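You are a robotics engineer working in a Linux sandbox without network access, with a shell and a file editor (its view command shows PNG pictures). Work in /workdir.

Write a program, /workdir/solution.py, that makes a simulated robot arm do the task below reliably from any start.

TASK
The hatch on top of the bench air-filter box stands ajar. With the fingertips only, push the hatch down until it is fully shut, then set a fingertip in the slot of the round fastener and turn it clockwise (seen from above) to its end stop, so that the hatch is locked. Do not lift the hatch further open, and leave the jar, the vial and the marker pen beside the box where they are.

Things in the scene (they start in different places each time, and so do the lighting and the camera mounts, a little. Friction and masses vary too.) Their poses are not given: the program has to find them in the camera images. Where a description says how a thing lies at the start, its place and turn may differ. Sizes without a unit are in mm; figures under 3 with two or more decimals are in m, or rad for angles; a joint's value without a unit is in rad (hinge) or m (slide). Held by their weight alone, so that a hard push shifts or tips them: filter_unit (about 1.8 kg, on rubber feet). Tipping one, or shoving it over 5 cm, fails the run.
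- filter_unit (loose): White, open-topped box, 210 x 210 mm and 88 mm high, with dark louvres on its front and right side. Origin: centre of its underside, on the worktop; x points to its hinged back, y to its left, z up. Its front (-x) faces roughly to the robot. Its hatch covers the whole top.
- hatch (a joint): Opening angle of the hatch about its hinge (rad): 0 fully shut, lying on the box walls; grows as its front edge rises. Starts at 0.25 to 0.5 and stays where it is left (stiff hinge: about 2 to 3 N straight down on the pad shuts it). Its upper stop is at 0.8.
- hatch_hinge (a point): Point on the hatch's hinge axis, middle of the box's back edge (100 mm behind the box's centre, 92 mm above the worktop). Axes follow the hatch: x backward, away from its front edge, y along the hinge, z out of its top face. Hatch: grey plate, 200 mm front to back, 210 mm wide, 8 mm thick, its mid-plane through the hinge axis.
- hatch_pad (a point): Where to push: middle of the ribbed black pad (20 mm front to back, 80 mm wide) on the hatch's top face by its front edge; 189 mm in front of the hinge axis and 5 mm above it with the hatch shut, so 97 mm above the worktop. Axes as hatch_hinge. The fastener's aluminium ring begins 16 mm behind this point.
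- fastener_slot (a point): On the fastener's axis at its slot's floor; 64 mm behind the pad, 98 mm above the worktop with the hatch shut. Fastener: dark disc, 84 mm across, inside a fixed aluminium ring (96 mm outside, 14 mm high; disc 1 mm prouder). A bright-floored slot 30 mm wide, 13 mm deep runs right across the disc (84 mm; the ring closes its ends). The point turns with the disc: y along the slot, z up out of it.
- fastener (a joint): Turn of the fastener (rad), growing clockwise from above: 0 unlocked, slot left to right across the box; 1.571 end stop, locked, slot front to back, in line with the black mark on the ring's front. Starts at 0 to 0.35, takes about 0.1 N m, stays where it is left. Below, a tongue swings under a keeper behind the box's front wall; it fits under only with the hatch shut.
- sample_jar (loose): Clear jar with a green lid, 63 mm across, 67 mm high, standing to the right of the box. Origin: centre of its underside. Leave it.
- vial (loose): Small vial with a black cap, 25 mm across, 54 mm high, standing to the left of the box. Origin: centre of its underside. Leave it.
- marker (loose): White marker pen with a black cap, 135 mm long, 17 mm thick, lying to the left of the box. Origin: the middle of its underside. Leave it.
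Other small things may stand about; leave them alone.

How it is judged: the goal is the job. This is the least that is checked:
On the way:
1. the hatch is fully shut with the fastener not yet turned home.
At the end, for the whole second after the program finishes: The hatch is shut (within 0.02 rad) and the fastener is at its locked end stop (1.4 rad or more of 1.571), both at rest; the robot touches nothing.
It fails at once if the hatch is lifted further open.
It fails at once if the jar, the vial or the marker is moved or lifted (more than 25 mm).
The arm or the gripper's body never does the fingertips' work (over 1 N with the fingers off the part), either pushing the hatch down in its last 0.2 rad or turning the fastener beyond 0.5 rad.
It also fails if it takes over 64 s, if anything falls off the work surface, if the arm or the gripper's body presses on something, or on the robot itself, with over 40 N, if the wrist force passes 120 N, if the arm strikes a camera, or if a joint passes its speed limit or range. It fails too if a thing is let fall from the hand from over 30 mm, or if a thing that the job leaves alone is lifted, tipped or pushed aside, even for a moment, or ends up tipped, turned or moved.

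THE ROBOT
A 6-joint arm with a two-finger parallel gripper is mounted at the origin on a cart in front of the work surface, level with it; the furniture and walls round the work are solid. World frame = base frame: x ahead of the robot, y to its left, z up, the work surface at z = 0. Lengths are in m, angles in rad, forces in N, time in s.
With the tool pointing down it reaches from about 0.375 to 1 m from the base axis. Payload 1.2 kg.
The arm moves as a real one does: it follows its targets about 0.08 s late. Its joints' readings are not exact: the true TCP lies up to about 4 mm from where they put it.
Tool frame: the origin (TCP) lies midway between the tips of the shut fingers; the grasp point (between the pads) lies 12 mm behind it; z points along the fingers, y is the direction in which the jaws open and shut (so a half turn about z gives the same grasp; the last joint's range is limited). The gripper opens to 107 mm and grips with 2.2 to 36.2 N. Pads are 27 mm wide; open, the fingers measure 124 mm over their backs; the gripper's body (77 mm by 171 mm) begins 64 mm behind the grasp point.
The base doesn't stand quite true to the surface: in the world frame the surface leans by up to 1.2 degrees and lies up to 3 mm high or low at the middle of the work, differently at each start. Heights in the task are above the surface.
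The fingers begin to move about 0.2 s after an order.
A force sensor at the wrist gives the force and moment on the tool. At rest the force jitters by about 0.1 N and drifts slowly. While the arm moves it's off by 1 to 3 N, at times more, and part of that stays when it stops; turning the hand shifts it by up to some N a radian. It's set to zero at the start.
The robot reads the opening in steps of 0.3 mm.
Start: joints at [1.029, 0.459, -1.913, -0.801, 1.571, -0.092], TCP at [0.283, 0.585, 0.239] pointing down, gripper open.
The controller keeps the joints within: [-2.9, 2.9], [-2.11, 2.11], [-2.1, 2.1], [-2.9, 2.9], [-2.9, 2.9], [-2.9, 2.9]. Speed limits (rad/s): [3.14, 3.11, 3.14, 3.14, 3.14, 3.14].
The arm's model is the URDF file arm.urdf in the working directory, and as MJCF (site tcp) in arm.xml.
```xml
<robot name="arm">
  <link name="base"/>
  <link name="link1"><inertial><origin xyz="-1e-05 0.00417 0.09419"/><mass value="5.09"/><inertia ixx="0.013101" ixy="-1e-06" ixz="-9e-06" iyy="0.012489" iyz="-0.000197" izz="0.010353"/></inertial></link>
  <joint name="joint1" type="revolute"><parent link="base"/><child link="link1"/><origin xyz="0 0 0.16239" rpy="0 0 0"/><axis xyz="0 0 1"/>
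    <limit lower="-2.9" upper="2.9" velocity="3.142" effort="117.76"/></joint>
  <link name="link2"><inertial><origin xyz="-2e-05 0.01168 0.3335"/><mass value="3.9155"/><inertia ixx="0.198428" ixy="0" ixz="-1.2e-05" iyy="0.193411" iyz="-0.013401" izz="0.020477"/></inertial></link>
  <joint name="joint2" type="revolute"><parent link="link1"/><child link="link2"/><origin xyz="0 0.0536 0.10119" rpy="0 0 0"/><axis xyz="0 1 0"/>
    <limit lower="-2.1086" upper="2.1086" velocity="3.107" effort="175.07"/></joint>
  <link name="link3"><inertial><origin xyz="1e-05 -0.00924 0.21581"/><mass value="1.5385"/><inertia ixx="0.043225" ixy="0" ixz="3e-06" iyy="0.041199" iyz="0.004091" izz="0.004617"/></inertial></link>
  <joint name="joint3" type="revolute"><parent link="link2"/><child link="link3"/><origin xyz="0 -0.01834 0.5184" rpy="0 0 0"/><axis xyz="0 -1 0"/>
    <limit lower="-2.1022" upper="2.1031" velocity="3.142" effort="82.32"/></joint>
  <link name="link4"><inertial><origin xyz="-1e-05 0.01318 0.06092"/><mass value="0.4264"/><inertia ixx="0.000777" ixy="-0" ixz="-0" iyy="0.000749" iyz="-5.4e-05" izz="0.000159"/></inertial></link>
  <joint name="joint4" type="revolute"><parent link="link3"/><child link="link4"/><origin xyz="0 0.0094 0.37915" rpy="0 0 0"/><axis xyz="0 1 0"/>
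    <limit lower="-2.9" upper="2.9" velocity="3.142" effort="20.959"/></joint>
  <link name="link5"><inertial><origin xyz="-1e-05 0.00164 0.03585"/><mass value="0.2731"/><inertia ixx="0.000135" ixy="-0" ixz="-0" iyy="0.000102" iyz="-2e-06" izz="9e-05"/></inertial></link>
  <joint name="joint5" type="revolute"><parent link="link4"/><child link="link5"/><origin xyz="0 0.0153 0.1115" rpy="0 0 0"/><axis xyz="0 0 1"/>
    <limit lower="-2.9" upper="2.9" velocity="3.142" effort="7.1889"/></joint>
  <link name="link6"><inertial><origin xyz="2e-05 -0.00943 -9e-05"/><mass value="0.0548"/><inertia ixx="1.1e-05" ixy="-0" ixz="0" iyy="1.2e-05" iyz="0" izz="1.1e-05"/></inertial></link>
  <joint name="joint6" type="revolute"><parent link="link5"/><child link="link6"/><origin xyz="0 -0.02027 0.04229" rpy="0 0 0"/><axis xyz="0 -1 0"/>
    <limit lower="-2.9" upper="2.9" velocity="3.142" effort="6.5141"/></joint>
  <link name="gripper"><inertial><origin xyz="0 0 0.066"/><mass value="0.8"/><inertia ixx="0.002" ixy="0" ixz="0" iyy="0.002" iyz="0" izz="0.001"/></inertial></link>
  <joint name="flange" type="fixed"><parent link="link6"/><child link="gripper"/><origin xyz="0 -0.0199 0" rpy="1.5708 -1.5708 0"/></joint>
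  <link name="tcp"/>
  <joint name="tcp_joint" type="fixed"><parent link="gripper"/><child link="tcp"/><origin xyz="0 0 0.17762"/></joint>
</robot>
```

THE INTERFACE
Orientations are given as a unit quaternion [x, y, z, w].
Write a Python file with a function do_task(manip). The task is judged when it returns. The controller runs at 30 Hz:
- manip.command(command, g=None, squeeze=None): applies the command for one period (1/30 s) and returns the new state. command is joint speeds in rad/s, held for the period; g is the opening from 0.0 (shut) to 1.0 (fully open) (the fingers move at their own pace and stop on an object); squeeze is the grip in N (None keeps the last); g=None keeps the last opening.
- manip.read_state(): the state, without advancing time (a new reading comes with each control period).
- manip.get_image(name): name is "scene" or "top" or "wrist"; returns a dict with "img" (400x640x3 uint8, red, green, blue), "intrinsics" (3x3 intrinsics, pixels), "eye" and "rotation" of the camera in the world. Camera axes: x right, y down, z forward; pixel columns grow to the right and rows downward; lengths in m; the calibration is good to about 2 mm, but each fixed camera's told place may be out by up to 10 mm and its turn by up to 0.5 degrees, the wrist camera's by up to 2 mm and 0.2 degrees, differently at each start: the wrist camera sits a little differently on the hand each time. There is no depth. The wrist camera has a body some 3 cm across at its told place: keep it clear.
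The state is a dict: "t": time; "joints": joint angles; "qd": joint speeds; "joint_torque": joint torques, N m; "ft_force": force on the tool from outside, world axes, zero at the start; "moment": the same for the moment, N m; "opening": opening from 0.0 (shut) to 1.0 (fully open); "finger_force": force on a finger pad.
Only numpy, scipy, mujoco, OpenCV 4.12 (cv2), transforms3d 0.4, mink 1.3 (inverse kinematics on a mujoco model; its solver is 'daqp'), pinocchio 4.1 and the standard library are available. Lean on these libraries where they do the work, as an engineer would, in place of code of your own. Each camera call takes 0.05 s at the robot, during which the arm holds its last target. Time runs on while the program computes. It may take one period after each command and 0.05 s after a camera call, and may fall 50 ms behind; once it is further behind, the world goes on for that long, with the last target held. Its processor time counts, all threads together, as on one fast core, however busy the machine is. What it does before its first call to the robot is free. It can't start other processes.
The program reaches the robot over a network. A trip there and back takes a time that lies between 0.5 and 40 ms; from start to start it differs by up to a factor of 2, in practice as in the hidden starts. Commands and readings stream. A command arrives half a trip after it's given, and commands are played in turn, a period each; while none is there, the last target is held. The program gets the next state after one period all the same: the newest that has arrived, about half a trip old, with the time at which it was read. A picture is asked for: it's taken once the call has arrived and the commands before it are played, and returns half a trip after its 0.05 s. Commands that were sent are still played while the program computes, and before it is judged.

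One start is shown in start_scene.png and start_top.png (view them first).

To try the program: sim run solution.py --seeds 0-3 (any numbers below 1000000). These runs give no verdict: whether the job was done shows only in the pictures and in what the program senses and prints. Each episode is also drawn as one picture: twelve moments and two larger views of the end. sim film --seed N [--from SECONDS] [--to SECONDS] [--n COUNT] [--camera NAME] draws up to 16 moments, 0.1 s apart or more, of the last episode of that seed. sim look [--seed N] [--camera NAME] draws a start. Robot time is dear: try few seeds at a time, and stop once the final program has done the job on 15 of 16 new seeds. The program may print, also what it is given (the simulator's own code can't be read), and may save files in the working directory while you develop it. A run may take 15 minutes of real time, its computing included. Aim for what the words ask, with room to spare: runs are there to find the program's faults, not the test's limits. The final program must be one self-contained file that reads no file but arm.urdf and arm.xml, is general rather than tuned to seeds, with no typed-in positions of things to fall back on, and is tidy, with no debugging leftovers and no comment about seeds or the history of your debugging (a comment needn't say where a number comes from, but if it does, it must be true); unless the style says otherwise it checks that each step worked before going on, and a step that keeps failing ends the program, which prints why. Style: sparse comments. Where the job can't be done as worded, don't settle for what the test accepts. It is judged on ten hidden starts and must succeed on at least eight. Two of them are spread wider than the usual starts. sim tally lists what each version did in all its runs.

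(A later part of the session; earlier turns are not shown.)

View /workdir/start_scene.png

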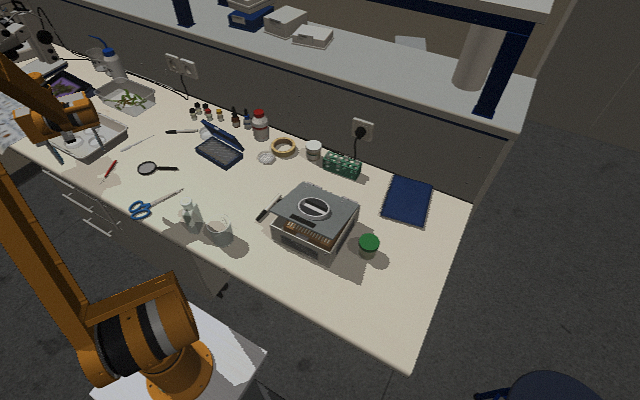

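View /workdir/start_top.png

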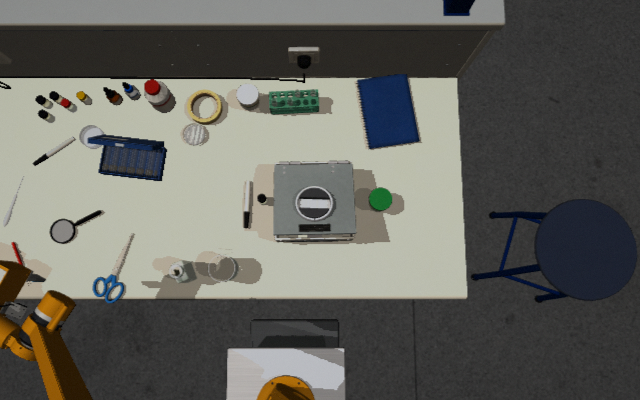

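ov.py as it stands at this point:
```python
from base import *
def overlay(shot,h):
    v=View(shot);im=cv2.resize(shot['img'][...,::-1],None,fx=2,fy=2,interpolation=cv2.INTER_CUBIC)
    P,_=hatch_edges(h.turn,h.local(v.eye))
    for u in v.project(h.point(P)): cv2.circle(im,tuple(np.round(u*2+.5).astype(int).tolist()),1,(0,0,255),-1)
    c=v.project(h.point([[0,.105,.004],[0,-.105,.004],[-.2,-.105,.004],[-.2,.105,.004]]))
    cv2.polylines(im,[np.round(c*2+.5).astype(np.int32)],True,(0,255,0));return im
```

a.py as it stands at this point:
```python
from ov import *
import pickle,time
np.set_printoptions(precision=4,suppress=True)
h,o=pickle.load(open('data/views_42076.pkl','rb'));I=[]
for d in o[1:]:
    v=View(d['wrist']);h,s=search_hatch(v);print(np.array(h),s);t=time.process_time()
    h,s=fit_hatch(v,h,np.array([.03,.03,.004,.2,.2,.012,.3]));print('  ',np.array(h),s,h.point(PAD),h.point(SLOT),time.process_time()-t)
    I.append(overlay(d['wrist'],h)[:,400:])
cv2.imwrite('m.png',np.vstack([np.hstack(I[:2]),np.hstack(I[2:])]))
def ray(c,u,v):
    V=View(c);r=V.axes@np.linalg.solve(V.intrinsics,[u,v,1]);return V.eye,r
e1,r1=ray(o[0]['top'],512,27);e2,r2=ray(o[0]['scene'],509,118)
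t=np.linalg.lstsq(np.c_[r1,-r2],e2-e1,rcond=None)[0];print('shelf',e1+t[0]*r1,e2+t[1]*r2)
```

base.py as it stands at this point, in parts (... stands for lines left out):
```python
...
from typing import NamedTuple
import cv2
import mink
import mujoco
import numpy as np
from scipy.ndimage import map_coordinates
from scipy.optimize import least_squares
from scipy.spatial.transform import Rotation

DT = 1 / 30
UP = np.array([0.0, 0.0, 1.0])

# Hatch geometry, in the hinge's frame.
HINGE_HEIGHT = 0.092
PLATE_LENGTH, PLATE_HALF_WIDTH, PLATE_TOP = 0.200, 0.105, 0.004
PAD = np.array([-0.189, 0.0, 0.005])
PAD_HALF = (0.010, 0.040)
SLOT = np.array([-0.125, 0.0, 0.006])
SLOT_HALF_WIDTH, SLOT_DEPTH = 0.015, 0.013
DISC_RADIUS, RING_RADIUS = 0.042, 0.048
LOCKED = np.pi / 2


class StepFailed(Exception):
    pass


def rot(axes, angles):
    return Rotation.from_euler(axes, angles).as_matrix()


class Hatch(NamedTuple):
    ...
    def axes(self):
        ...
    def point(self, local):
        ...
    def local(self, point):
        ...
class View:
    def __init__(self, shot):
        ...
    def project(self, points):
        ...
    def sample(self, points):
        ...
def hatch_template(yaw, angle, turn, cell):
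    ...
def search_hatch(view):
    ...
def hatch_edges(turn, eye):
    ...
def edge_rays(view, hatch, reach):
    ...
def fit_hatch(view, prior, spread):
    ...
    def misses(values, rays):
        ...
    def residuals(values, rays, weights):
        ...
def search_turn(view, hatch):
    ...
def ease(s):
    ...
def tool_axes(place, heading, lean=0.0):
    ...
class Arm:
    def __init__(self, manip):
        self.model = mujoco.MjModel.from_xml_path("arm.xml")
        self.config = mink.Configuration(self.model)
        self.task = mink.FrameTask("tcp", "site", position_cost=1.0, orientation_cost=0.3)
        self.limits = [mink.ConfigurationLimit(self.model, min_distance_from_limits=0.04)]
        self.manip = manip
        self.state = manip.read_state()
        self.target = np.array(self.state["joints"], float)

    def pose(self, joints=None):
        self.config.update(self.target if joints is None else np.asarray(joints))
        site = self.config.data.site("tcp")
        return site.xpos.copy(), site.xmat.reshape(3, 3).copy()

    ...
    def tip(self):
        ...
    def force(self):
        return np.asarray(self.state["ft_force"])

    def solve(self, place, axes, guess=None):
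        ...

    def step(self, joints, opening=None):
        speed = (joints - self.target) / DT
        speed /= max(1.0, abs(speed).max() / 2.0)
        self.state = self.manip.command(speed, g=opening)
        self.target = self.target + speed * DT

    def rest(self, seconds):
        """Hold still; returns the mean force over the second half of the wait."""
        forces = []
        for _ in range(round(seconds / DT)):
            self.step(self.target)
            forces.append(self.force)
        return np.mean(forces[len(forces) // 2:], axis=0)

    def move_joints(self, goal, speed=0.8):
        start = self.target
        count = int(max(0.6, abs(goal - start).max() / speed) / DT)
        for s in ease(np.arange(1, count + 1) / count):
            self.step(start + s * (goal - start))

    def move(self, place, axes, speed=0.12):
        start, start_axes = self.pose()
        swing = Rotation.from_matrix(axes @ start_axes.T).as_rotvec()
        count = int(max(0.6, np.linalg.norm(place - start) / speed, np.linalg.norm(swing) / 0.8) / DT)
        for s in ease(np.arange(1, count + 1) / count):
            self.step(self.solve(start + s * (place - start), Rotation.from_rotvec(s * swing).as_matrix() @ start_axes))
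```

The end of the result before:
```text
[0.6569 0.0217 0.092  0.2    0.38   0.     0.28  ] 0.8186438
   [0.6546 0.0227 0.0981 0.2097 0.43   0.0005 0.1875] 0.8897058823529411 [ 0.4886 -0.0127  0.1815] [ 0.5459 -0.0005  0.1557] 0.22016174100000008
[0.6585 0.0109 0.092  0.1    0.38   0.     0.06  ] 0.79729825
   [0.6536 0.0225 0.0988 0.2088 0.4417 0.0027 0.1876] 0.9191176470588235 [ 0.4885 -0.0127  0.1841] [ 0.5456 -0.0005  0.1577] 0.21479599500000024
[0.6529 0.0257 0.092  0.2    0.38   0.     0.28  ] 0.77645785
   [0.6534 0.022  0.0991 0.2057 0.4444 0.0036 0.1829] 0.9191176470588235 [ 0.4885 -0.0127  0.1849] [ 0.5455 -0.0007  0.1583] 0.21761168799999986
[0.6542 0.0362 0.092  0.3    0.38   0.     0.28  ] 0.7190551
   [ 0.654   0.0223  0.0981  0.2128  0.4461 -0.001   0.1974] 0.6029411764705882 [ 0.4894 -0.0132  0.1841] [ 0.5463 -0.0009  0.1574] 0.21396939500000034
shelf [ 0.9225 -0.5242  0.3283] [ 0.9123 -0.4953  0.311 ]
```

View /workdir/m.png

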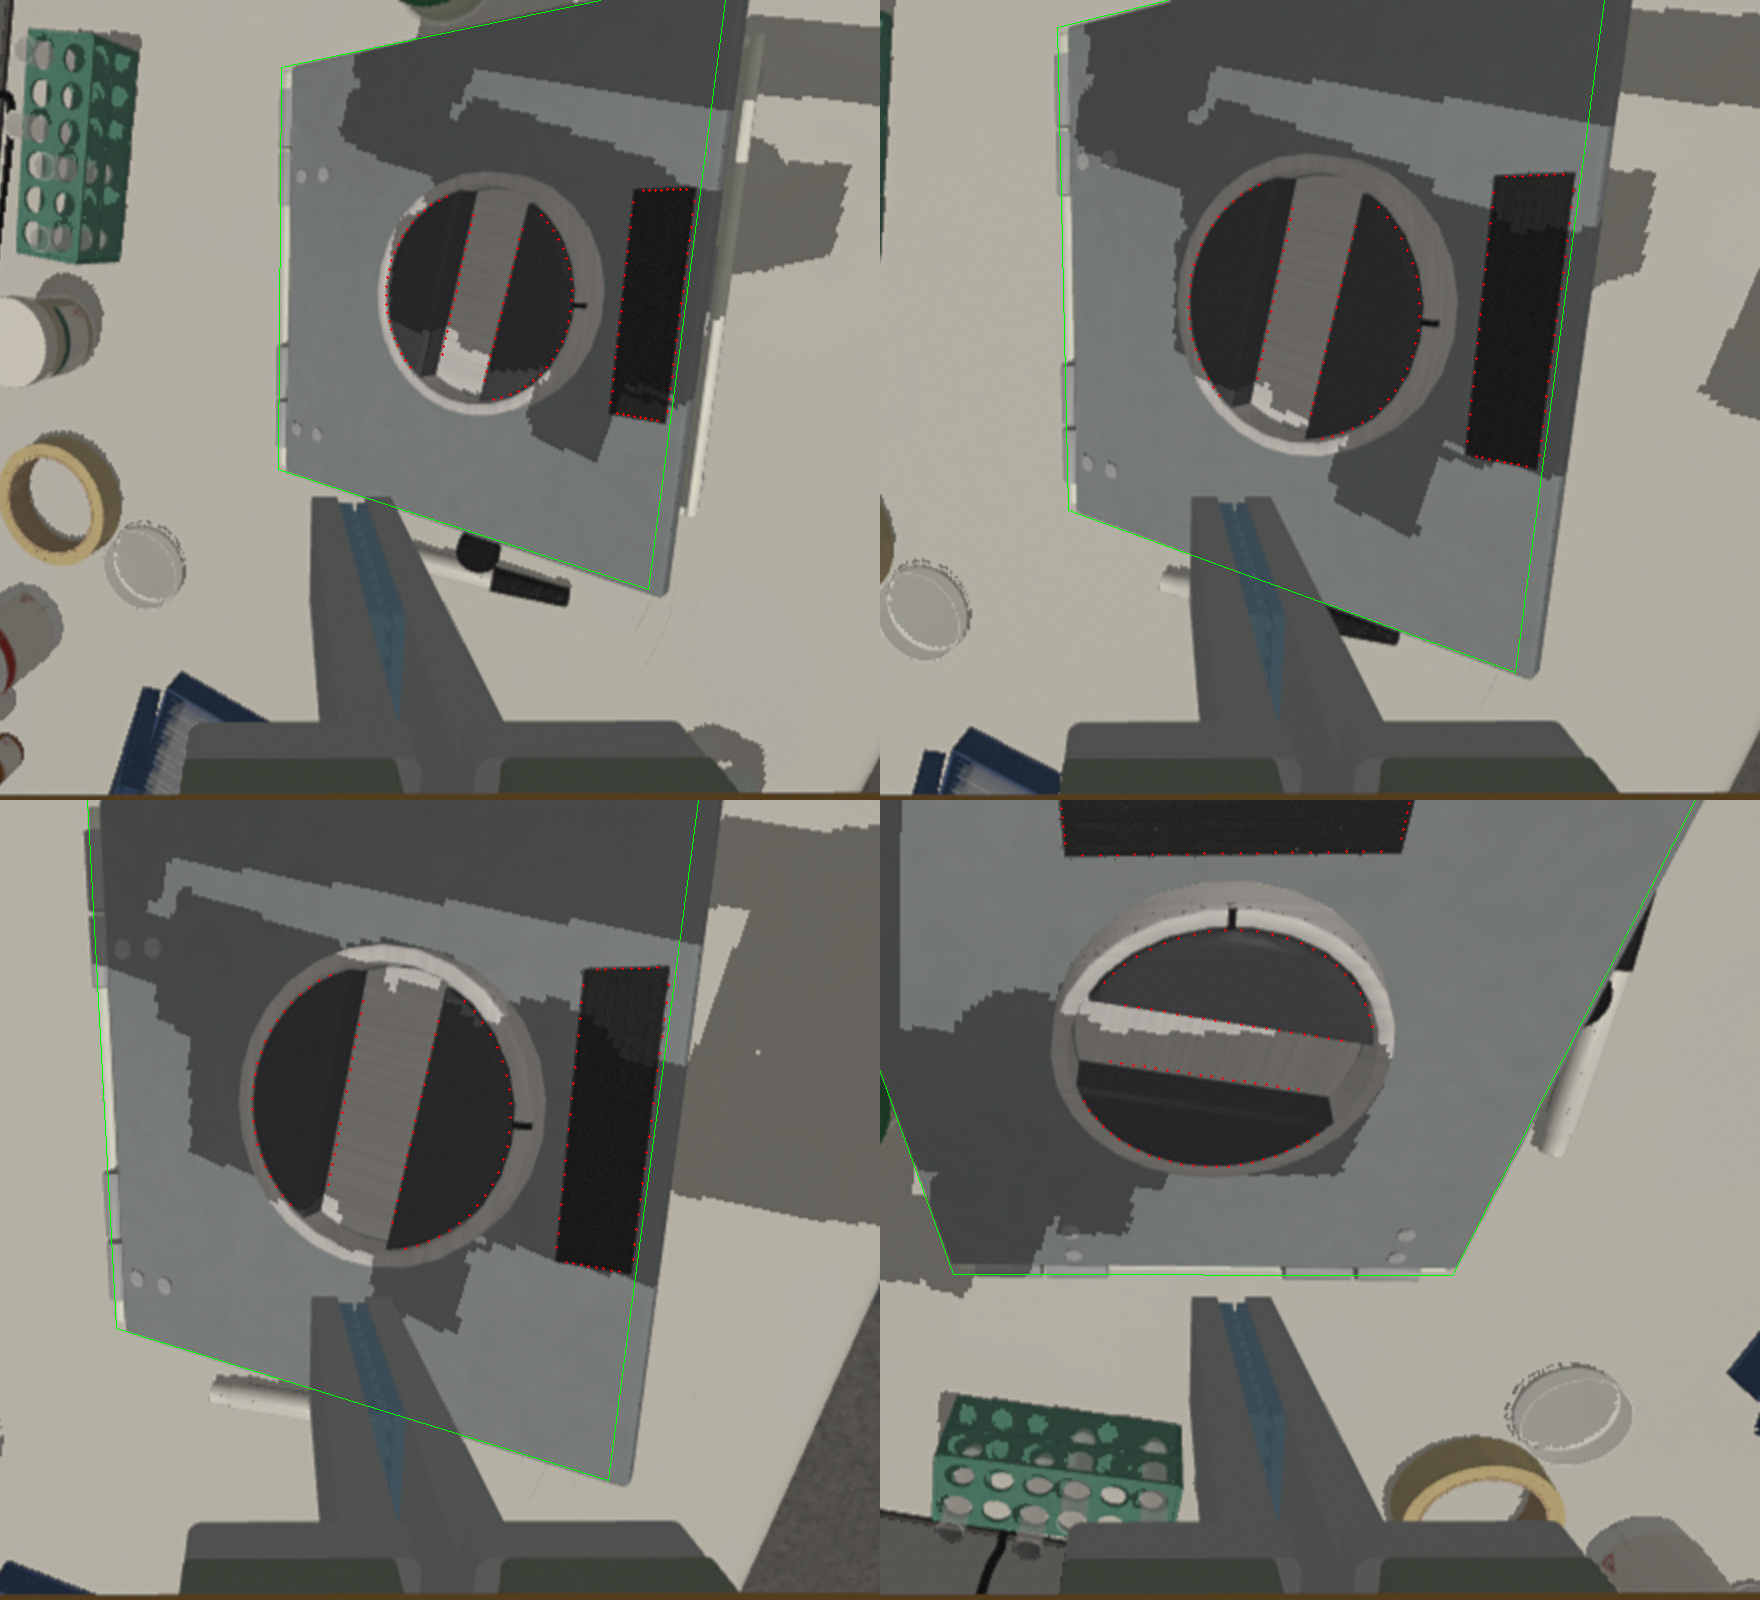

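```bash
cd /workdir; python3 - <<'E'
s=open('base.py').read()
s=s.replace("PLATE_LENGTH, PLATE_HALF_WIDTH, PLATE_TOP = 0.200, 0.105, 0.004\n","")
s=s.replace('''LOCKED = np.pi / 2
''','''LOCKED = np.pi / 2

TIP_HALF = np.array([0.009, 0.013, 0.0])  # shut fingertips, across and along the slot
CRANK = 0.032  # how far along the slot the fingertip's outer edge bears
LEAD = 0.2  # the hand turns this far ahead of the slot, so that only that edge bears
''')
s=s.replace('''        self.target = np.array(self.state["joints"], float)
''','''        self.target = np.array(self.state["joints"], float)
        self.free_readings = []
        self.tare()
        place, axes = self.pose()
        wrist = View(manip.get_image("wrist"))
        self.camera_place, self.camera_axes = (wrist.eye - place) @ axes, axes.T @ wrist.axes
''')
s=s.replace('''        return np.asarray(self.state["ft_force"])
''','''        axes, reading = self.free_readings[-1]
        return self.state["ft_force"] - reading - (self.pose(self.state["joints"])[1] - axes) @ self.bias

    def tare(self):
        """Zero the force in free air, and estimate the part of the sensor's bias that turns with the hand."""
        self.rest(0.4)
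        self.free_readings.append((self.pose()[1], np.array(self.state["ft_force"])))
        axes, readings = map(np.array, zip(*self.free_readings))
        self.bias = np.linalg.lstsq(np.vstack(axes - axes.mean(axis=0)),
                                    np.hstack(readings - readings.mean(axis=0)), rcond=0.1)[0]
''')
a=s.index('    def rest(');b=s.index('    def move_joints')
s=s[:a]+'''    def rest(self, seconds):
        for _ in range(round(seconds / DT)):
            self.step(self.target)

'''+s[b:]
s=s[:s.index('    def move(self')]+'''    def follow(self, path, start, end, seconds, limit=np.inf):
        """Run along path(start..end); returns False if cut short by a force above `limit`."""
        count = int(max(0.6, seconds) / DT)
        for s in ease(np.arange(1, count + 1) / count):
            self.step(self.solve(*path(start + s * (end - start))))
            if np.linalg.norm(self.force) > limit:
                return False
        return True

    def move(self, place, axes, speed=0.12, limit=np.inf):
        start, start_axes = self.pose()
        swing = Rotation.from_matrix(axes @ start_axes.T).as_rotvec()

        def line(s):
            return start + s * (place - start), Rotation.from_rotvec(s * swing).as_matrix() @ start_axes

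        return self.follow(line, 0, 1, max(np.linalg.norm(place - start) / speed, np.linalg.norm(swing) / 0.9), limit)

    def lift(self, height, speed=0.12):
        place, axes = self.pose()
        self.move(place + height * UP, axes, speed)

    def creep(self, path, start, end, rate, direction, force):
        """Creep along the path until `force` along `direction` holds at rest; returns where, or None."""
        for value in np.linspace(start, end, int(abs(end - start) / rate / DT)):
            self.step(self.solve(*path(value)))
            if self.force @ direction > force:
                self.rest(0.3)
                if self.force @ direction > 0.9 * force:
                    return value
        return None


# ---------------------------------------------------------------- task

class Job:
    def __init__(self, manip):
        self.manip = manip
        self.arm = Arm(manip)
        self.hatch = self.find_box()
        self.pad_height = None
        # Of the two equivalent hand turns, take the one that leaves the last joint room for the quarter turn.
        x, y, _ = self.hatch.point(SLOT)
        self.hand_turn = np.pi / 2 if self.hatch.yaw - np.arctan2(y, x) > 0.8 else -np.pi / 2

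    def find_box(self):
        for _ in range(3):
            hatch, score = search_hatch(View(self.manip.get_image("top")))
            if score > 0.65:
                return hatch
        raise StepFailed("the top camera does not show the hatch")

    def viewpoint(self, distance, lean, twist=0.0):
        """The tool pose that puts the fastener in the wrist image, clear of the fingers."""
        centre = self.hatch.point(SLOT)
        axes = tool_axes(centre, self.hatch.yaw + self.hand_turn + twist, lean)
        sight = self.arm.camera_place + distance * self.arm.camera_axes @ [0, -0.17, 1]
        return centre - axes @ sight, axes

    def approach(self):
        """Fold the wrist inwards on the way, as only then can the fingers point down this near the base."""
        arm = self.arm
        arm.step(arm.target, opening=0.0)
        arm.lift(0.12)
        place, axes = self.viewpoint(0.32, 0.3)
        folded = np.array([np.arctan2(place[1], place[0]), 0.5, -1.5, 2.3, -np.pi / 2, self.hand_turn])
        arm.move_joints(arm.solve(place, axes, folded))

    def inspect(self, shut):
        """Measure the hatch and the fastener with the wrist camera."""
        distance, lean = (0.25, 0.15) if shut else (0.29, 0.25)
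        spread = np.array([0.03, 0.03, 0.004, 0.2, 0.2, 0.012, 0.3])
        for twist in (0.0, -0.3, 0.3):
            self.arm.move(*self.viewpoint(distance, lean, twist))
            self.arm.tare()
            view = View(self.manip.get_image("wrist"))
            guess = self.hatch
            if shut:
                guess = guess._replace(turn=search_turn(view, guess))
            hatch, agreement = fit_hatch(view, guess, spread)
            if agreement < 0.7:
                hatch, agreement = fit_hatch(view, search_hatch(view)[0], spread)
            if agreement >= 0.7:
                self.hatch = hatch
                return
        raise StepFailed("the wrist camera cannot make out the fastener and the pad")

    def shut_hatch(self):
        """Push the pad along its arc to a hard stop; returns what went wrong, if anything."""
        arm, hatch = self.arm, self.hatch
        axes = tool_axes(hatch.point(PAD), hatch.yaw + self.hand_turn)

        def arc(angle):
            return hatch._replace(angle=angle).point(PAD), axes

        above, near = max(hatch.angle, 0) + 0.14, 0.06
        arm.move(*arc(above))
        arm.tare()
        stopped = (arm.follow(arc, above, near, (above - near) / 0.2, limit=15)
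                   and arm.creep(arc, near, -0.08, 0.03, UP, force=9) is not None)
        self.pad_height = arm.tip[2]
        arm.lift(0.04, speed=0.06)
        if stopped:
            self.hatch = hatch._replace(angle=0)
        self.inspect(shut=stopped)
        if not stopped:
            return "the hatch did not come to a firm stop on the box"
        if self.hatch.angle > 0.06:
            return "the hatch still looks open"
        return None

    def lock_fastener(self):
        """Crank the slot's end round to the stop; returns what went wrong, if anything."""
        arm, hatch = self.arm, self.hatch
        pivot = np.r_[hatch.point(SLOT)[:2], self.pad_height + SLOT[2] - PAD[2] + 0.004]

        def in_slot(turn, across, lead):
            edge = pivot - rot("z", hatch.yaw - turn) @ [across, CRANK, 0]
            yaw = hatch.yaw - turn - lead
            return edge + rot("z", yaw) @ TIP_HALF, tool_axes(pivot, yaw + self.hand_turn)

        def centred(turn):
            return in_slot(turn, TIP_HALF[0], 0)

        def bearing(turn):
            return in_slot(turn, SLOT_HALF_WIDTH, LEAD)

        place, axes = centred(hatch.turn)
        arm.move(place + 0.02 * UP, axes)
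        arm.tare()
        fault = None
        if arm.move(place, axes, speed=0.012, limit=6):
            near = LOCKED - 0.15
            start = min(hatch.turn - 0.05, near)
            resistance = rot("z", hatch.yaw - LOCKED)[:, 0]
            if not (arm.move(*bearing(start), limit=11)
                    and arm.follow(bearing, start, near, (near - start) / 0.35, limit=11)):
                fault = "the fastener jammed"
            else:
                arm.creep(bearing, near, LOCKED + 0.2, 0.08, resistance, force=6.5)
            x, y, _ = arm.pose()[1][:, 0] @ rot("z", hatch.yaw + self.hand_turn)
            arm.move(*centred(np.clip(-np.arctan2(y, x) - LEAD, hatch.turn, LOCKED)))
        else:
            fault = "the fingertips did not enter the slot"
        arm.lift(0.04, speed=0.05)
        self.inspect(shut=True)
        if self.hatch.turn > LOCKED - 0.05:
            return None
        return fault or f"the fastener stands at only {self.hatch.turn:.2f} rad"


def do_task(manip):
    try:
        job = Job(manip)
        job.approach()
        job.inspect(shut=False)
        for _ in range(3):
            fault = job.shut_hatch() or job.lock_fastener()
            if fault is None:
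                print(f"Hatch shut and locked; the fastener stands at {job.hatch.turn:.2f} rad.")
                return
            print(f"Attempt failed: {fault}.")
            if job.arm.state["t"] > 40:
                break
        raise StepFailed(fault)
    except StepFailed as error:
        print(f"Giving up: {error}.")
'''
open('solution.py','w').write(s)
E
cat > tail.py <<'E'

import pickle
_do=do_task; _fit=fit_hatch; _creep=Arm.creep
def do_task(manip):
    global fit_hatch
    np.set_printoptions(precision=4,suppress=True,linewidth=150)
    L=dict(log=[],shots=[],fits=[])
    class P:
        read_state=staticmethod(manip.read_state); command=staticmethod(manip.command)
        def get_image(s,n):
            r=manip.get_image(n);L['shots'].append((n,r));return r
    def fit_hatch(v,p,s):
        h,a=_fit(v,p,s);L['fits'].append((len(L['shots'])-1,np.array(p),np.array(h),a));print('fit',np.array(h),round(a,2),'slot',h.point(SLOT),'padz %.4f'%h.point(PAD)[2]);return h,a
    st=Arm.step
    def step(s,j,opening=None):
        st(s,j,opening)
        if s.free_readings: L['log'].append(np.r_[s.state['t'],s.tip,s.pose()[0],s.force,s.state['joints']])
    Arm.step=step
    def creep(s,*a,**k):
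        r=_creep(s,*a,**k);print('creep t=%.1f'%s.state['t'],r and round(r,3),'F',s.force,'tip',s.tip);return r
    Arm.creep=creep
    _do(P())
    A=np.array(L['log']);print('max|q|',abs(A[:,10:]).max(0))
    k=int(abs(L['shots'][1][1]['eye'][0])*1e7)%100000;print('key',k)
    pickle.dump(L,open(f'data/run_{k}.pkl','wb'))
E
cat solution.py tail.py > dev.py; sim run dev.py --seeds 0-1; python3 -c "import matplotlib"
```

```text
seed 0: ran (30.88 s, 1.43 s of it while the program computed)
  peaks (forces smoothed over 0.04 s; joint_speed as a share of its limit): {'wrist_N': 11.31, 'joint_speed': 0.5}
  printed:
    fit [ 0.6547  0.0232  0.0978  0.2096  0.4352 -0.0002  0.1892] 0.85 slot [0.5463 0.0001 0.156 ] padz 0.1820
    creep t=14.1 -0.015 F [ 2.1213  0.3871 11.2225] tip [ 0.4701 -0.0162  0.1016]
    fit [ 0.6532  0.0226  0.1001  0.2064 -0.0135  0.0023  0.1852] 0.99 slot [ 0.5308 -0.003   0.1044] padz 0.1025
    creep t=25.8 1.609 F [ 2.7962 -6.6811  3.3749] tip [ 0.5097 -0.0041  0.1069]
    fit [ 0.653   0.0229  0.1006  0.2075 -0.0177  0.0091  1.5709] 0.99 slot [ 0.5306 -0.0029  0.1044] padz 0.1022
    Hatch shut and locked; the fastener stands at 1.57 rad.
    max|q| [1.0286 0.9012 1.9133 2.5044 1.5881 1.9428]
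    key 42076
seed 1: ran (30.74 s, 1.48 s of it while the program computed)
  peaks (forces smoothed over 0.04 s; joint_speed as a share of its limit): {'wrist_N': 12.01, 'joint_speed': 0.5}
  printed:
    fit [ 0.6136  0.1892  0.0952  0.3199  0.2663 -0.0011  0.1346] 0.9 slot [0.5006 0.1518 0.1339] padz 0.1498
    creep t=13.4 -0.012 F [ 2.0136  0.4331 12.0838] tip [0.4343 0.1298 0.0996]
    fit [ 0.6125  0.1881  0.0969  0.3166 -0.0053  0.0037  0.1374] 0.99 slot [0.4937 0.1492 0.1022] padz 0.1009
    creep t=25.6 1.636 F [-1.5131 -6.6703  0.9071] tip [0.4725 0.1463 0.105 ]
    fit [ 0.6124  0.1892  0.0991  0.32   -0.0176  0.0025  1.5742] 0.95 slot [0.4937 0.1499 0.1029] padz 0.1007
    Hatch shut and locked; the fastener stands at 1.57 rad.
    max|q| [1.0286 0.8793 1.9129 2.3884 1.5855 1.733 ]
    key 21111
seed 0 drawn, picture: /workdir/pics/film_7_0.png
seed 1 drawn, picture: /workdir/pics/film_7_1.png
2 run
Traceback (most recent call last):
  File "<string>", line 1, in <module>
    import matplotlib
ModuleNotFoundError: No module named 'matplotlib'
```

View /workdir/pics/film_7_0.png

```bash
cd /workdir; sed -i 's/from base/from solution/' ov.py; cat > plot.py <<'E'
from ov import *
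import pickle,sys
rows=[]
for k in sys.argv[1:]:
    L=pickle.load(open(f'data/run_{k}.pkl','rb'));A=np.array(L['log'])
    im=np.full((300,900,3),255,np.uint8);X=A[:,0]/A[-1,0]*890
    for f in (-10,-5,0,5,10): cv2.line(im,(0,170-f*11),(900,170-f*11),(200,200,200));cv2.putText(im,str(f),(0,170-f*11),0,.4,(0,0,0))
    for t in range(0,int(A[-1,0]),5): cv2.putText(im,str(t),(int(t/A[-1,0]*890),297),0,.4,(0,0,0))
    for j,c in zip((7,8,9),((0,0,255),(0,160,0),(255,0,0))): cv2.polylines(im,[np.c_[X,170-11*A[:,j]].astype(np.int32)],False,c)
    cv2.polylines(im,[np.c_[X,290-(A[:,3]-.09)*2000].astype(np.int32)],False,(0,0,0))
    F=[L['fits'][0],L['fits'][1],L['fits'][-1]]
    rows.append(np.hstack([im]+[cv2.resize(overlay(L['shots'][i][1],Hatch(*h))[:600,360:1000],(320,300),interpolation=cv2.INTER_AREA) for i,p,h,a in F]))
cv2.imwrite('m.png',np.vstack(rows))
E
python3 plot.py 42076 21111
```

View /workdir/m.png

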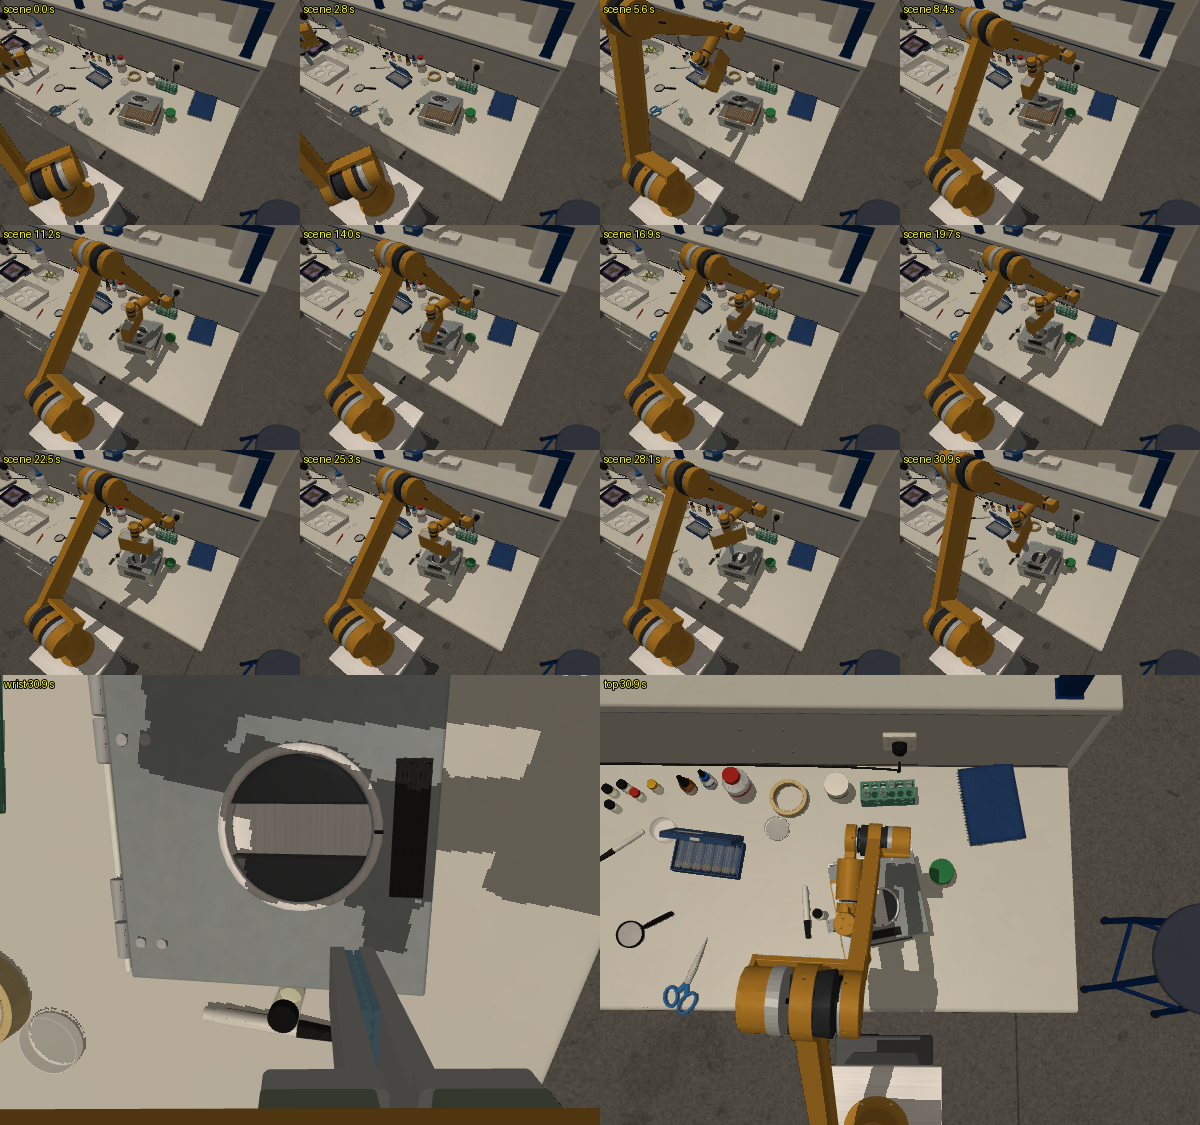

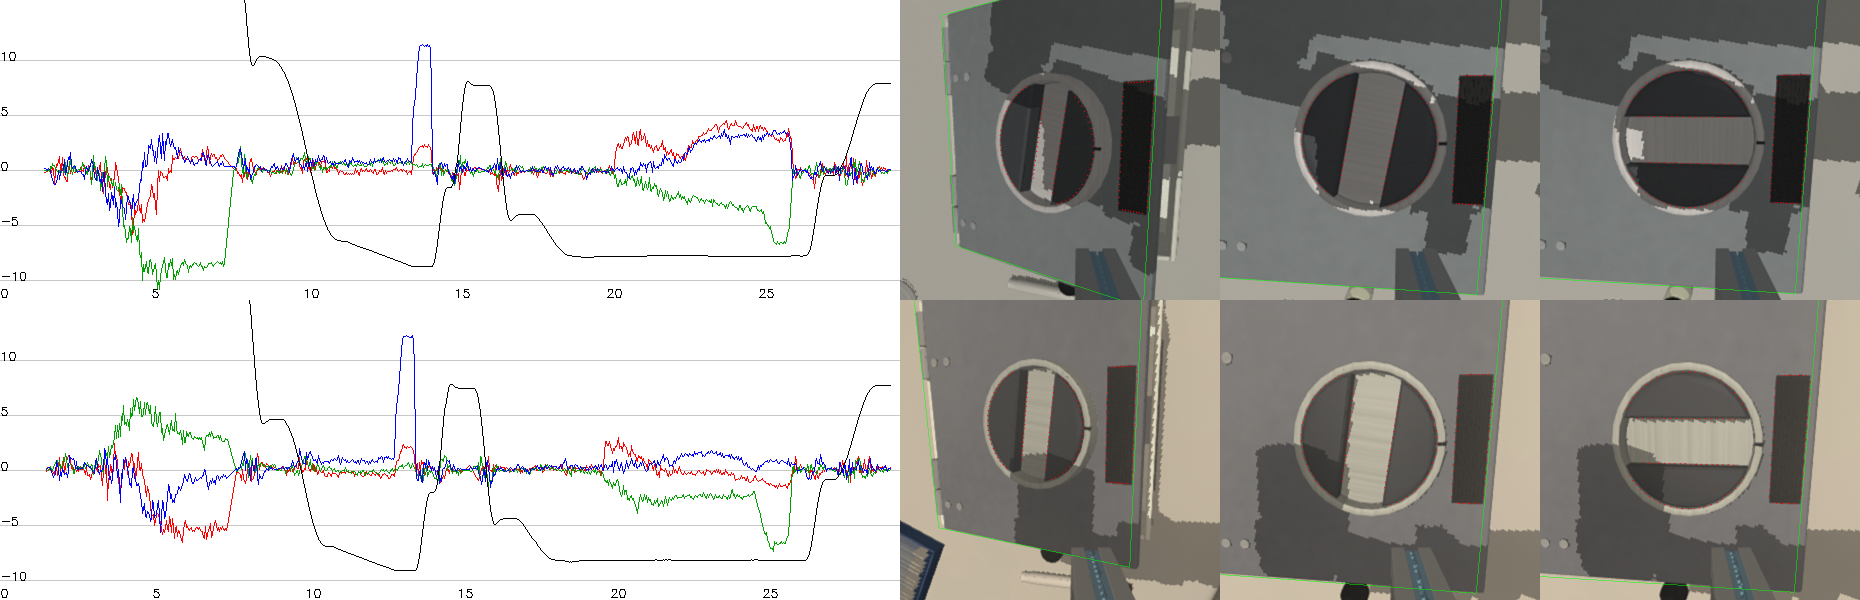

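```bash
cd /workdir; cat > a.py <<'E'
from ov import *
import pickle,sys
np.set_printoptions(precision=2,suppress=True,linewidth=150)
for k in sys.argv[1:]:
    L=pickle.load(open(f'data/run_{k}.pkl','rb'));A=np.array(L['log']);h=Hatch(*L['fits'][1][2]);c=h.point(SLOT);R=rot('z',h.yaw)
    for r in A[(A[:,0]>19)&(A[:,0]<26.5)][::5]:
        p=(r[1:4]-c)@R*1e3;print('%.2f'%r[0],p,'r %.2f'%np.hypot(*p[:2]),(r[1:4]-r[4:7])@R*1e3,r[7:10]@R)
    print()
E
python3 a.py 42076 21111; sim film --seed 0 --from 18.5 --to 26.5 --n 9 --camera wrist
```

```text
19.01 [ -3.12 -18.74   2.6 ] r 19.00 [0.6  0.07 0.31] [-0.3  -0.17 -0.3 ]
19.18 [ -3.92 -18.94   2.13] r 19.34 [ 1.03  0.59 -0.16] [-0.3   0.25  0.32]
19.34 [ -5.53 -19.75   1.63] r 20.50 [ 0.65  0.5  -0.65] [-0.3  -0.22 -0.9 ]
19.51 [ -6.2  -20.28   1.9 ] r 21.20 [ 0.21  0.09 -0.39] [-0.05 -0.24  0.01]
19.68 [ -6.1  -20.4    2.28] r 21.29 [ 0.35 -0.04 -0.01] [-0.03 -0.04 -0.22]
19.84 [ -6.16 -20.42   2.45] r 21.33 [ 0.46 -0.12  0.17] [-0.04  0.02 -0.22]
20.01 [ -6.44 -20.36   2.52] r 21.35 [ 0.6  -0.2   0.23] [-0.11  0.12 -0.29]
20.18 [ -6.99 -20.17   2.56] r 21.35 [ 0.74 -0.27  0.27] [ 0.07 -0.31  0.34]
20.34 [ -7.44 -20.19   2.52] r 21.51 [ 1.26 -0.69  0.23] [ 1.96 -1.95  0.23]
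20.51 [ -8.33 -19.93   2.56] r 21.60 [ 1.61 -1.03  0.27] [ 1.64 -1.74 -0.28]
20.68 [ -9.67 -19.4    2.55] r 21.67 [ 1.73 -1.34  0.27] [ 2.83 -1.28 -0.5 ]
20.84 [-11.12 -18.69   2.58] r 21.75 [ 1.86 -1.74  0.29] [ 2.85 -1.08  0.27]
21.01 [-12.78 -17.55   2.6 ] r 21.71 [ 1.84 -1.97  0.32] [ 2.13 -1.14 -0.04]
21.18 [-14.42 -16.13   2.62] r 21.63 [ 1.77 -2.19  0.34] [ 2.38 -2.23  0.35]
21.34 [-16.01 -14.45   2.64] r 21.57 [ 1.59 -2.36  0.36] [ 2.24 -2.32  0.46]
21.51 [-17.4  -12.62   2.65] r 21.49 [ 1.41 -2.51  0.37] [ 1.54 -1.95 -0.19]
21.68 [-18.57 -10.67   2.68] r 21.41 [ 1.2  -2.57  0.4 ] [ 1.33 -2.33  0.34]
21.84 [-19.48  -8.71   2.71] r 21.34 [ 0.97 -2.56  0.42] [ 2.16 -2.58  1.03]
22.01 [-20.12  -6.85   2.72] r 21.25 [ 0.78 -2.48  0.43] [ 1.24 -2.27  0.85]
22.18 [-20.55  -5.2    2.74] r 21.20 [ 0.61 -2.37  0.45] [ 0.76 -2.73  0.5 ]
22.34 [-20.79  -3.8    2.75] r 21.14 [ 0.5  -2.22  0.46] [ 0.94 -2.45  0.63]
22.51 [-20.92  -2.69   2.75] r 21.09 [ 0.43 -2.03  0.47] [ 0.63 -2.62  1.23]
22.68 [-20.86  -1.31   2.71] r 20.90 [ 0.49 -1.26  0.43] [ 1.05 -3.45  1.44]
22.84 [-20.77  -0.36   2.7 ] r 20.77 [ 0.58 -0.64  0.41] [ 2.12 -3.03  1.83]
23.01 [-20.75   0.07   2.67] r 20.75 [ 0.6  -0.33  0.39] [ 2.05 -2.98  2.47]
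23.18 [-20.76   0.18   2.67] r 20.76 [ 0.59 -0.23  0.38] [ 2.46 -3.39  2.72]
23.34 [-20.79   0.32   2.62] r 20.79 [ 0.55 -0.37  0.34] [ 3.1  -3.62  2.79]
23.51 [-20.83   0.64   2.6 ] r 20.84 [ 0.5  -0.35  0.32] [ 3.22 -3.41  2.94]
23.68 [-20.84   0.95   2.57] r 20.86 [ 0.47 -0.33  0.28] [ 2.7  -3.91  3.03]
23.84 [-20.84   1.23   2.54] r 20.87 [ 0.46 -0.32  0.26] [ 3.5  -3.98  3.35]
24.01 [-20.82   1.5    2.54] r 20.87 [ 0.45 -0.34  0.26] [ 2.92 -3.92  3.09]
24.18 [-20.78   1.76   2.54] r 20.85 [ 0.47 -0.37  0.26] [ 3.3  -3.91  2.98]
24.34 [-20.76   2.04   2.56] r 20.86 [ 0.45 -0.37  0.27] [ 3.15 -4.46  3.27]
24.51 [-20.73   2.31   2.55] r 20.86 [ 0.45 -0.39  0.27] [ 3.02 -4.55  3.25]
24.68 [-20.68   2.58   2.57] r 20.84 [ 0.46 -0.41  0.28] [ 3.38 -4.13  3.27]
24.84 [-20.64   2.86   2.56] r 20.84 [ 0.46 -0.42  0.28] [ 3.37 -4.1   2.91]
25.01 [-20.64   3.16   2.55] r 20.88 [ 0.42 -0.4   0.26] [ 2.68 -4.35  3.03]
25.18 [-20.59   3.42   2.55] r 20.87 [ 0.42 -0.42  0.27] [ 2.72 -4.44  2.81]
25.34 [-20.71   3.35   2.52] r 20.98 [ 0.25 -0.77  0.24] [ 1.92 -5.6   3.2 ]
25.51 [-20.8    3.29   2.54] r 21.06 [ 0.09 -1.11  0.25] [ 1.71 -7.03  3.57]
25.68 [-20.88   3.24   2.55] r 21.13 [ 0.02 -1.16  0.26] [ 1.31 -7.1   3.34]
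25.84 [-20.87   3.24   2.54] r 21.12 [ 0.02 -1.16  0.25] [ 1.2  -7.05  3.42]
26.01 [-20.79   3.33   2.55] r 21.06 [-0.29 -0.14  0.26] [ 2.59 -6.24  3.34]
26.18 [-20.36   3.75   2.82] r 20.70 [-0.79  2.44  0.54] [-0.14  0.14 -0.59]
26.34 [-19.8    2.26   2.64] r 19.93 [-0.78  2.21  0.36] [-0.18 -0.58 -0.17]

19.03 [ -5.28 -20.71   2.38] r 21.37 [ 0.17 -0.06 -0.05] [-0.09 -0.22  0.36]
19.20 [ -5.31 -20.69   2.54] r 21.36 [ 0.32 -0.09  0.12] [-0.04 -0.11  0.23]
19.37 [ -5.58 -20.66   2.61] r 21.40 [ 0.45 -0.17  0.18] [ 0.03 -0.42  0.11]
19.53 [ -6.08 -20.57   2.65] r 21.45 [ 0.61 -0.29  0.23] [ 0.2  -0.45  0.11]
19.70 [ -6.89 -20.4    2.66] r 21.53 [ 0.75 -0.46  0.24] [-0.39 -0.36  0.48]
19.87 [ -7.46 -20.52   2.62] r 21.84 [ 1.39 -1.09  0.19] [ 2.07 -1.89  0.39]
20.03 [ -8.64 -20.19   2.68] r 21.96 [ 1.65 -1.48  0.26] [ 1.45 -1.9   0.31]
20.20 [-10.23 -19.47   2.7 ] r 21.99 [ 1.66 -1.73  0.27] [ 1.73 -1.59  0.99]
20.37 [-11.96 -18.42   2.69] r 21.97 [ 1.6  -1.93  0.27] [ 1.28 -2.91  0.69]
20.53 [-13.7  -17.11   2.72] r 21.92 [ 1.51 -2.11  0.3 ] [ 1.32 -2.42  0.9 ]
20.70 [-15.4  -15.53   2.73] r 21.87 [ 1.35 -2.28  0.31] [ 1.42 -2.94  1.01]
20.87 [-16.96 -13.73   2.75] r 21.82 [ 1.14 -2.39  0.33] [-0.14 -3.56  0.35]
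21.03 [-18.31 -11.78   2.74] r 21.77 [ 0.89 -2.42  0.32] [ 0.38 -2.83  0.38]
21.20 [-19.39  -9.76   2.76] r 21.71 [ 0.65 -2.39  0.34] [-0.26 -2.37 -0.11]
21.37 [-20.22  -7.8    2.76] r 21.68 [ 0.41 -2.3   0.34] [-0.38 -3.21  0.53]
21.53 [-20.81  -5.98   2.77] r 21.65 [ 0.2  -2.15  0.35] [-1.25 -2.3   0.87]
21.70 [-21.19  -4.37   2.77] r 21.64 [ 0.03 -1.97  0.35] [-0.83 -2.78  1.04]
21.87 [-21.38  -3.04   2.77] r 21.60 [-0.07 -1.76  0.34] [-1.41 -2.9   1.07]
22.03 [-21.4   -1.86   2.76] r 21.48 [-0.05 -1.4   0.33] [-1.1  -2.24  0.34]
22.20 [-21.3   -0.63   2.73] r 21.31 [ 0.05 -0.69  0.3 ] [-1.09 -2.39  1.25]
22.37 [-21.22   0.05   2.7 ] r 21.22 [ 0.13 -0.27  0.27] [-1.14 -2.15  1.21]
22.53 [-21.21   0.33   2.69] r 21.22 [ 0.13 -0.07  0.26] [-0.99 -2.12  1.4 ]
22.70 [-21.19   0.38   2.67] r 21.20 [ 0.15 -0.09  0.25] [-1.2  -2.29  1.4 ]
22.87 [-21.2    0.55   2.68] r 21.21 [ 0.14 -0.2   0.26] [-0.98 -2.33  1.43]
23.03 [-21.17   0.85   2.67] r 21.19 [ 0.15 -0.19  0.25] [-0.99 -2.17  1.24]
23.20 [-21.16   1.16   2.67] r 21.19 [ 0.16 -0.17  0.25] [-0.72 -2.13  1.5 ]
23.37 [-21.15   1.43   2.67] r 21.20 [ 0.14 -0.18  0.25] [-0.98 -2.47  1.54]
23.53 [-21.13   1.71   2.68] r 21.20 [ 0.14 -0.19  0.25] [-0.78 -2.39  1.38]
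23.70 [-21.09   2.02   2.68] r 21.19 [ 0.15 -0.17  0.26] [-0.9  -2.04  1.13]
23.87 [-21.03   2.31   2.69] r 21.15 [ 0.18 -0.17  0.27] [-1.23 -2.    1.26]
24.03 [-20.97   2.61   2.71] r 21.13 [ 0.21 -0.15  0.28] [-0.99 -2.14  1.11]
24.20 [-20.91   2.89   2.7 ] r 21.11 [ 0.23 -0.15  0.28] [-1.49 -2.03  1.26]
24.37 [-20.83   3.17   2.72] r 21.07 [ 0.26 -0.16  0.3 ] [-1.38 -2.07  0.62]
24.53 [-20.75   3.45   2.73] r 21.03 [ 0.3  -0.17  0.31] [-1.61 -1.81  0.23]
24.70 [-20.69   3.72   2.77] r 21.03 [ 0.3  -0.18  0.35] [-1.49 -1.62  0.05]
24.87 [-20.75   3.85   2.75] r 21.10 [ 0.19 -0.33  0.33] [-2.03 -2.98  0.4 ]
25.03 [-20.88   3.81   2.73] r 21.22 [ 0.   -0.65  0.31] [-2.53 -4.64  0.54]
25.20 [-21.01   3.74   2.73] r 21.34 [-0.19 -1.    0.3 ] [-3.16 -5.85  0.67]
25.37 [-21.1    3.74   2.74] r 21.43 [-0.33 -1.22  0.32] [-3.36 -5.69  0.77]
25.53 [-21.03   3.89   2.75] r 21.39 [-0.27 -1.07  0.32] [-3.24 -5.92  0.59]
25.70 [-21.03   3.91   2.74] r 21.39 [-0.28 -1.    0.31] [-3.46 -5.94  0.71]
25.87 [-20.73   4.08   2.75] r 21.13 [-0.49  0.6   0.32] [-2.65 -3.85  0.46]
26.03 [-18.99   3.65   2.64] r 19.34 [0.39 2.61 0.22] [ 0.16 -0.25  0.49]
26.20 [-18.2    1.72   2.59] r 18.28 [0.8  1.71 0.17] [ 0.35  0.21 -0.03]
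26.37 [-18.31   1.01   2.68] r 18.34 [ 0.69  1.01 -1.16] [0.08 0.19 0.05]

picture: /workdir/pics/part_0_0.png
```

View /workdir/pics/part_0_0.png

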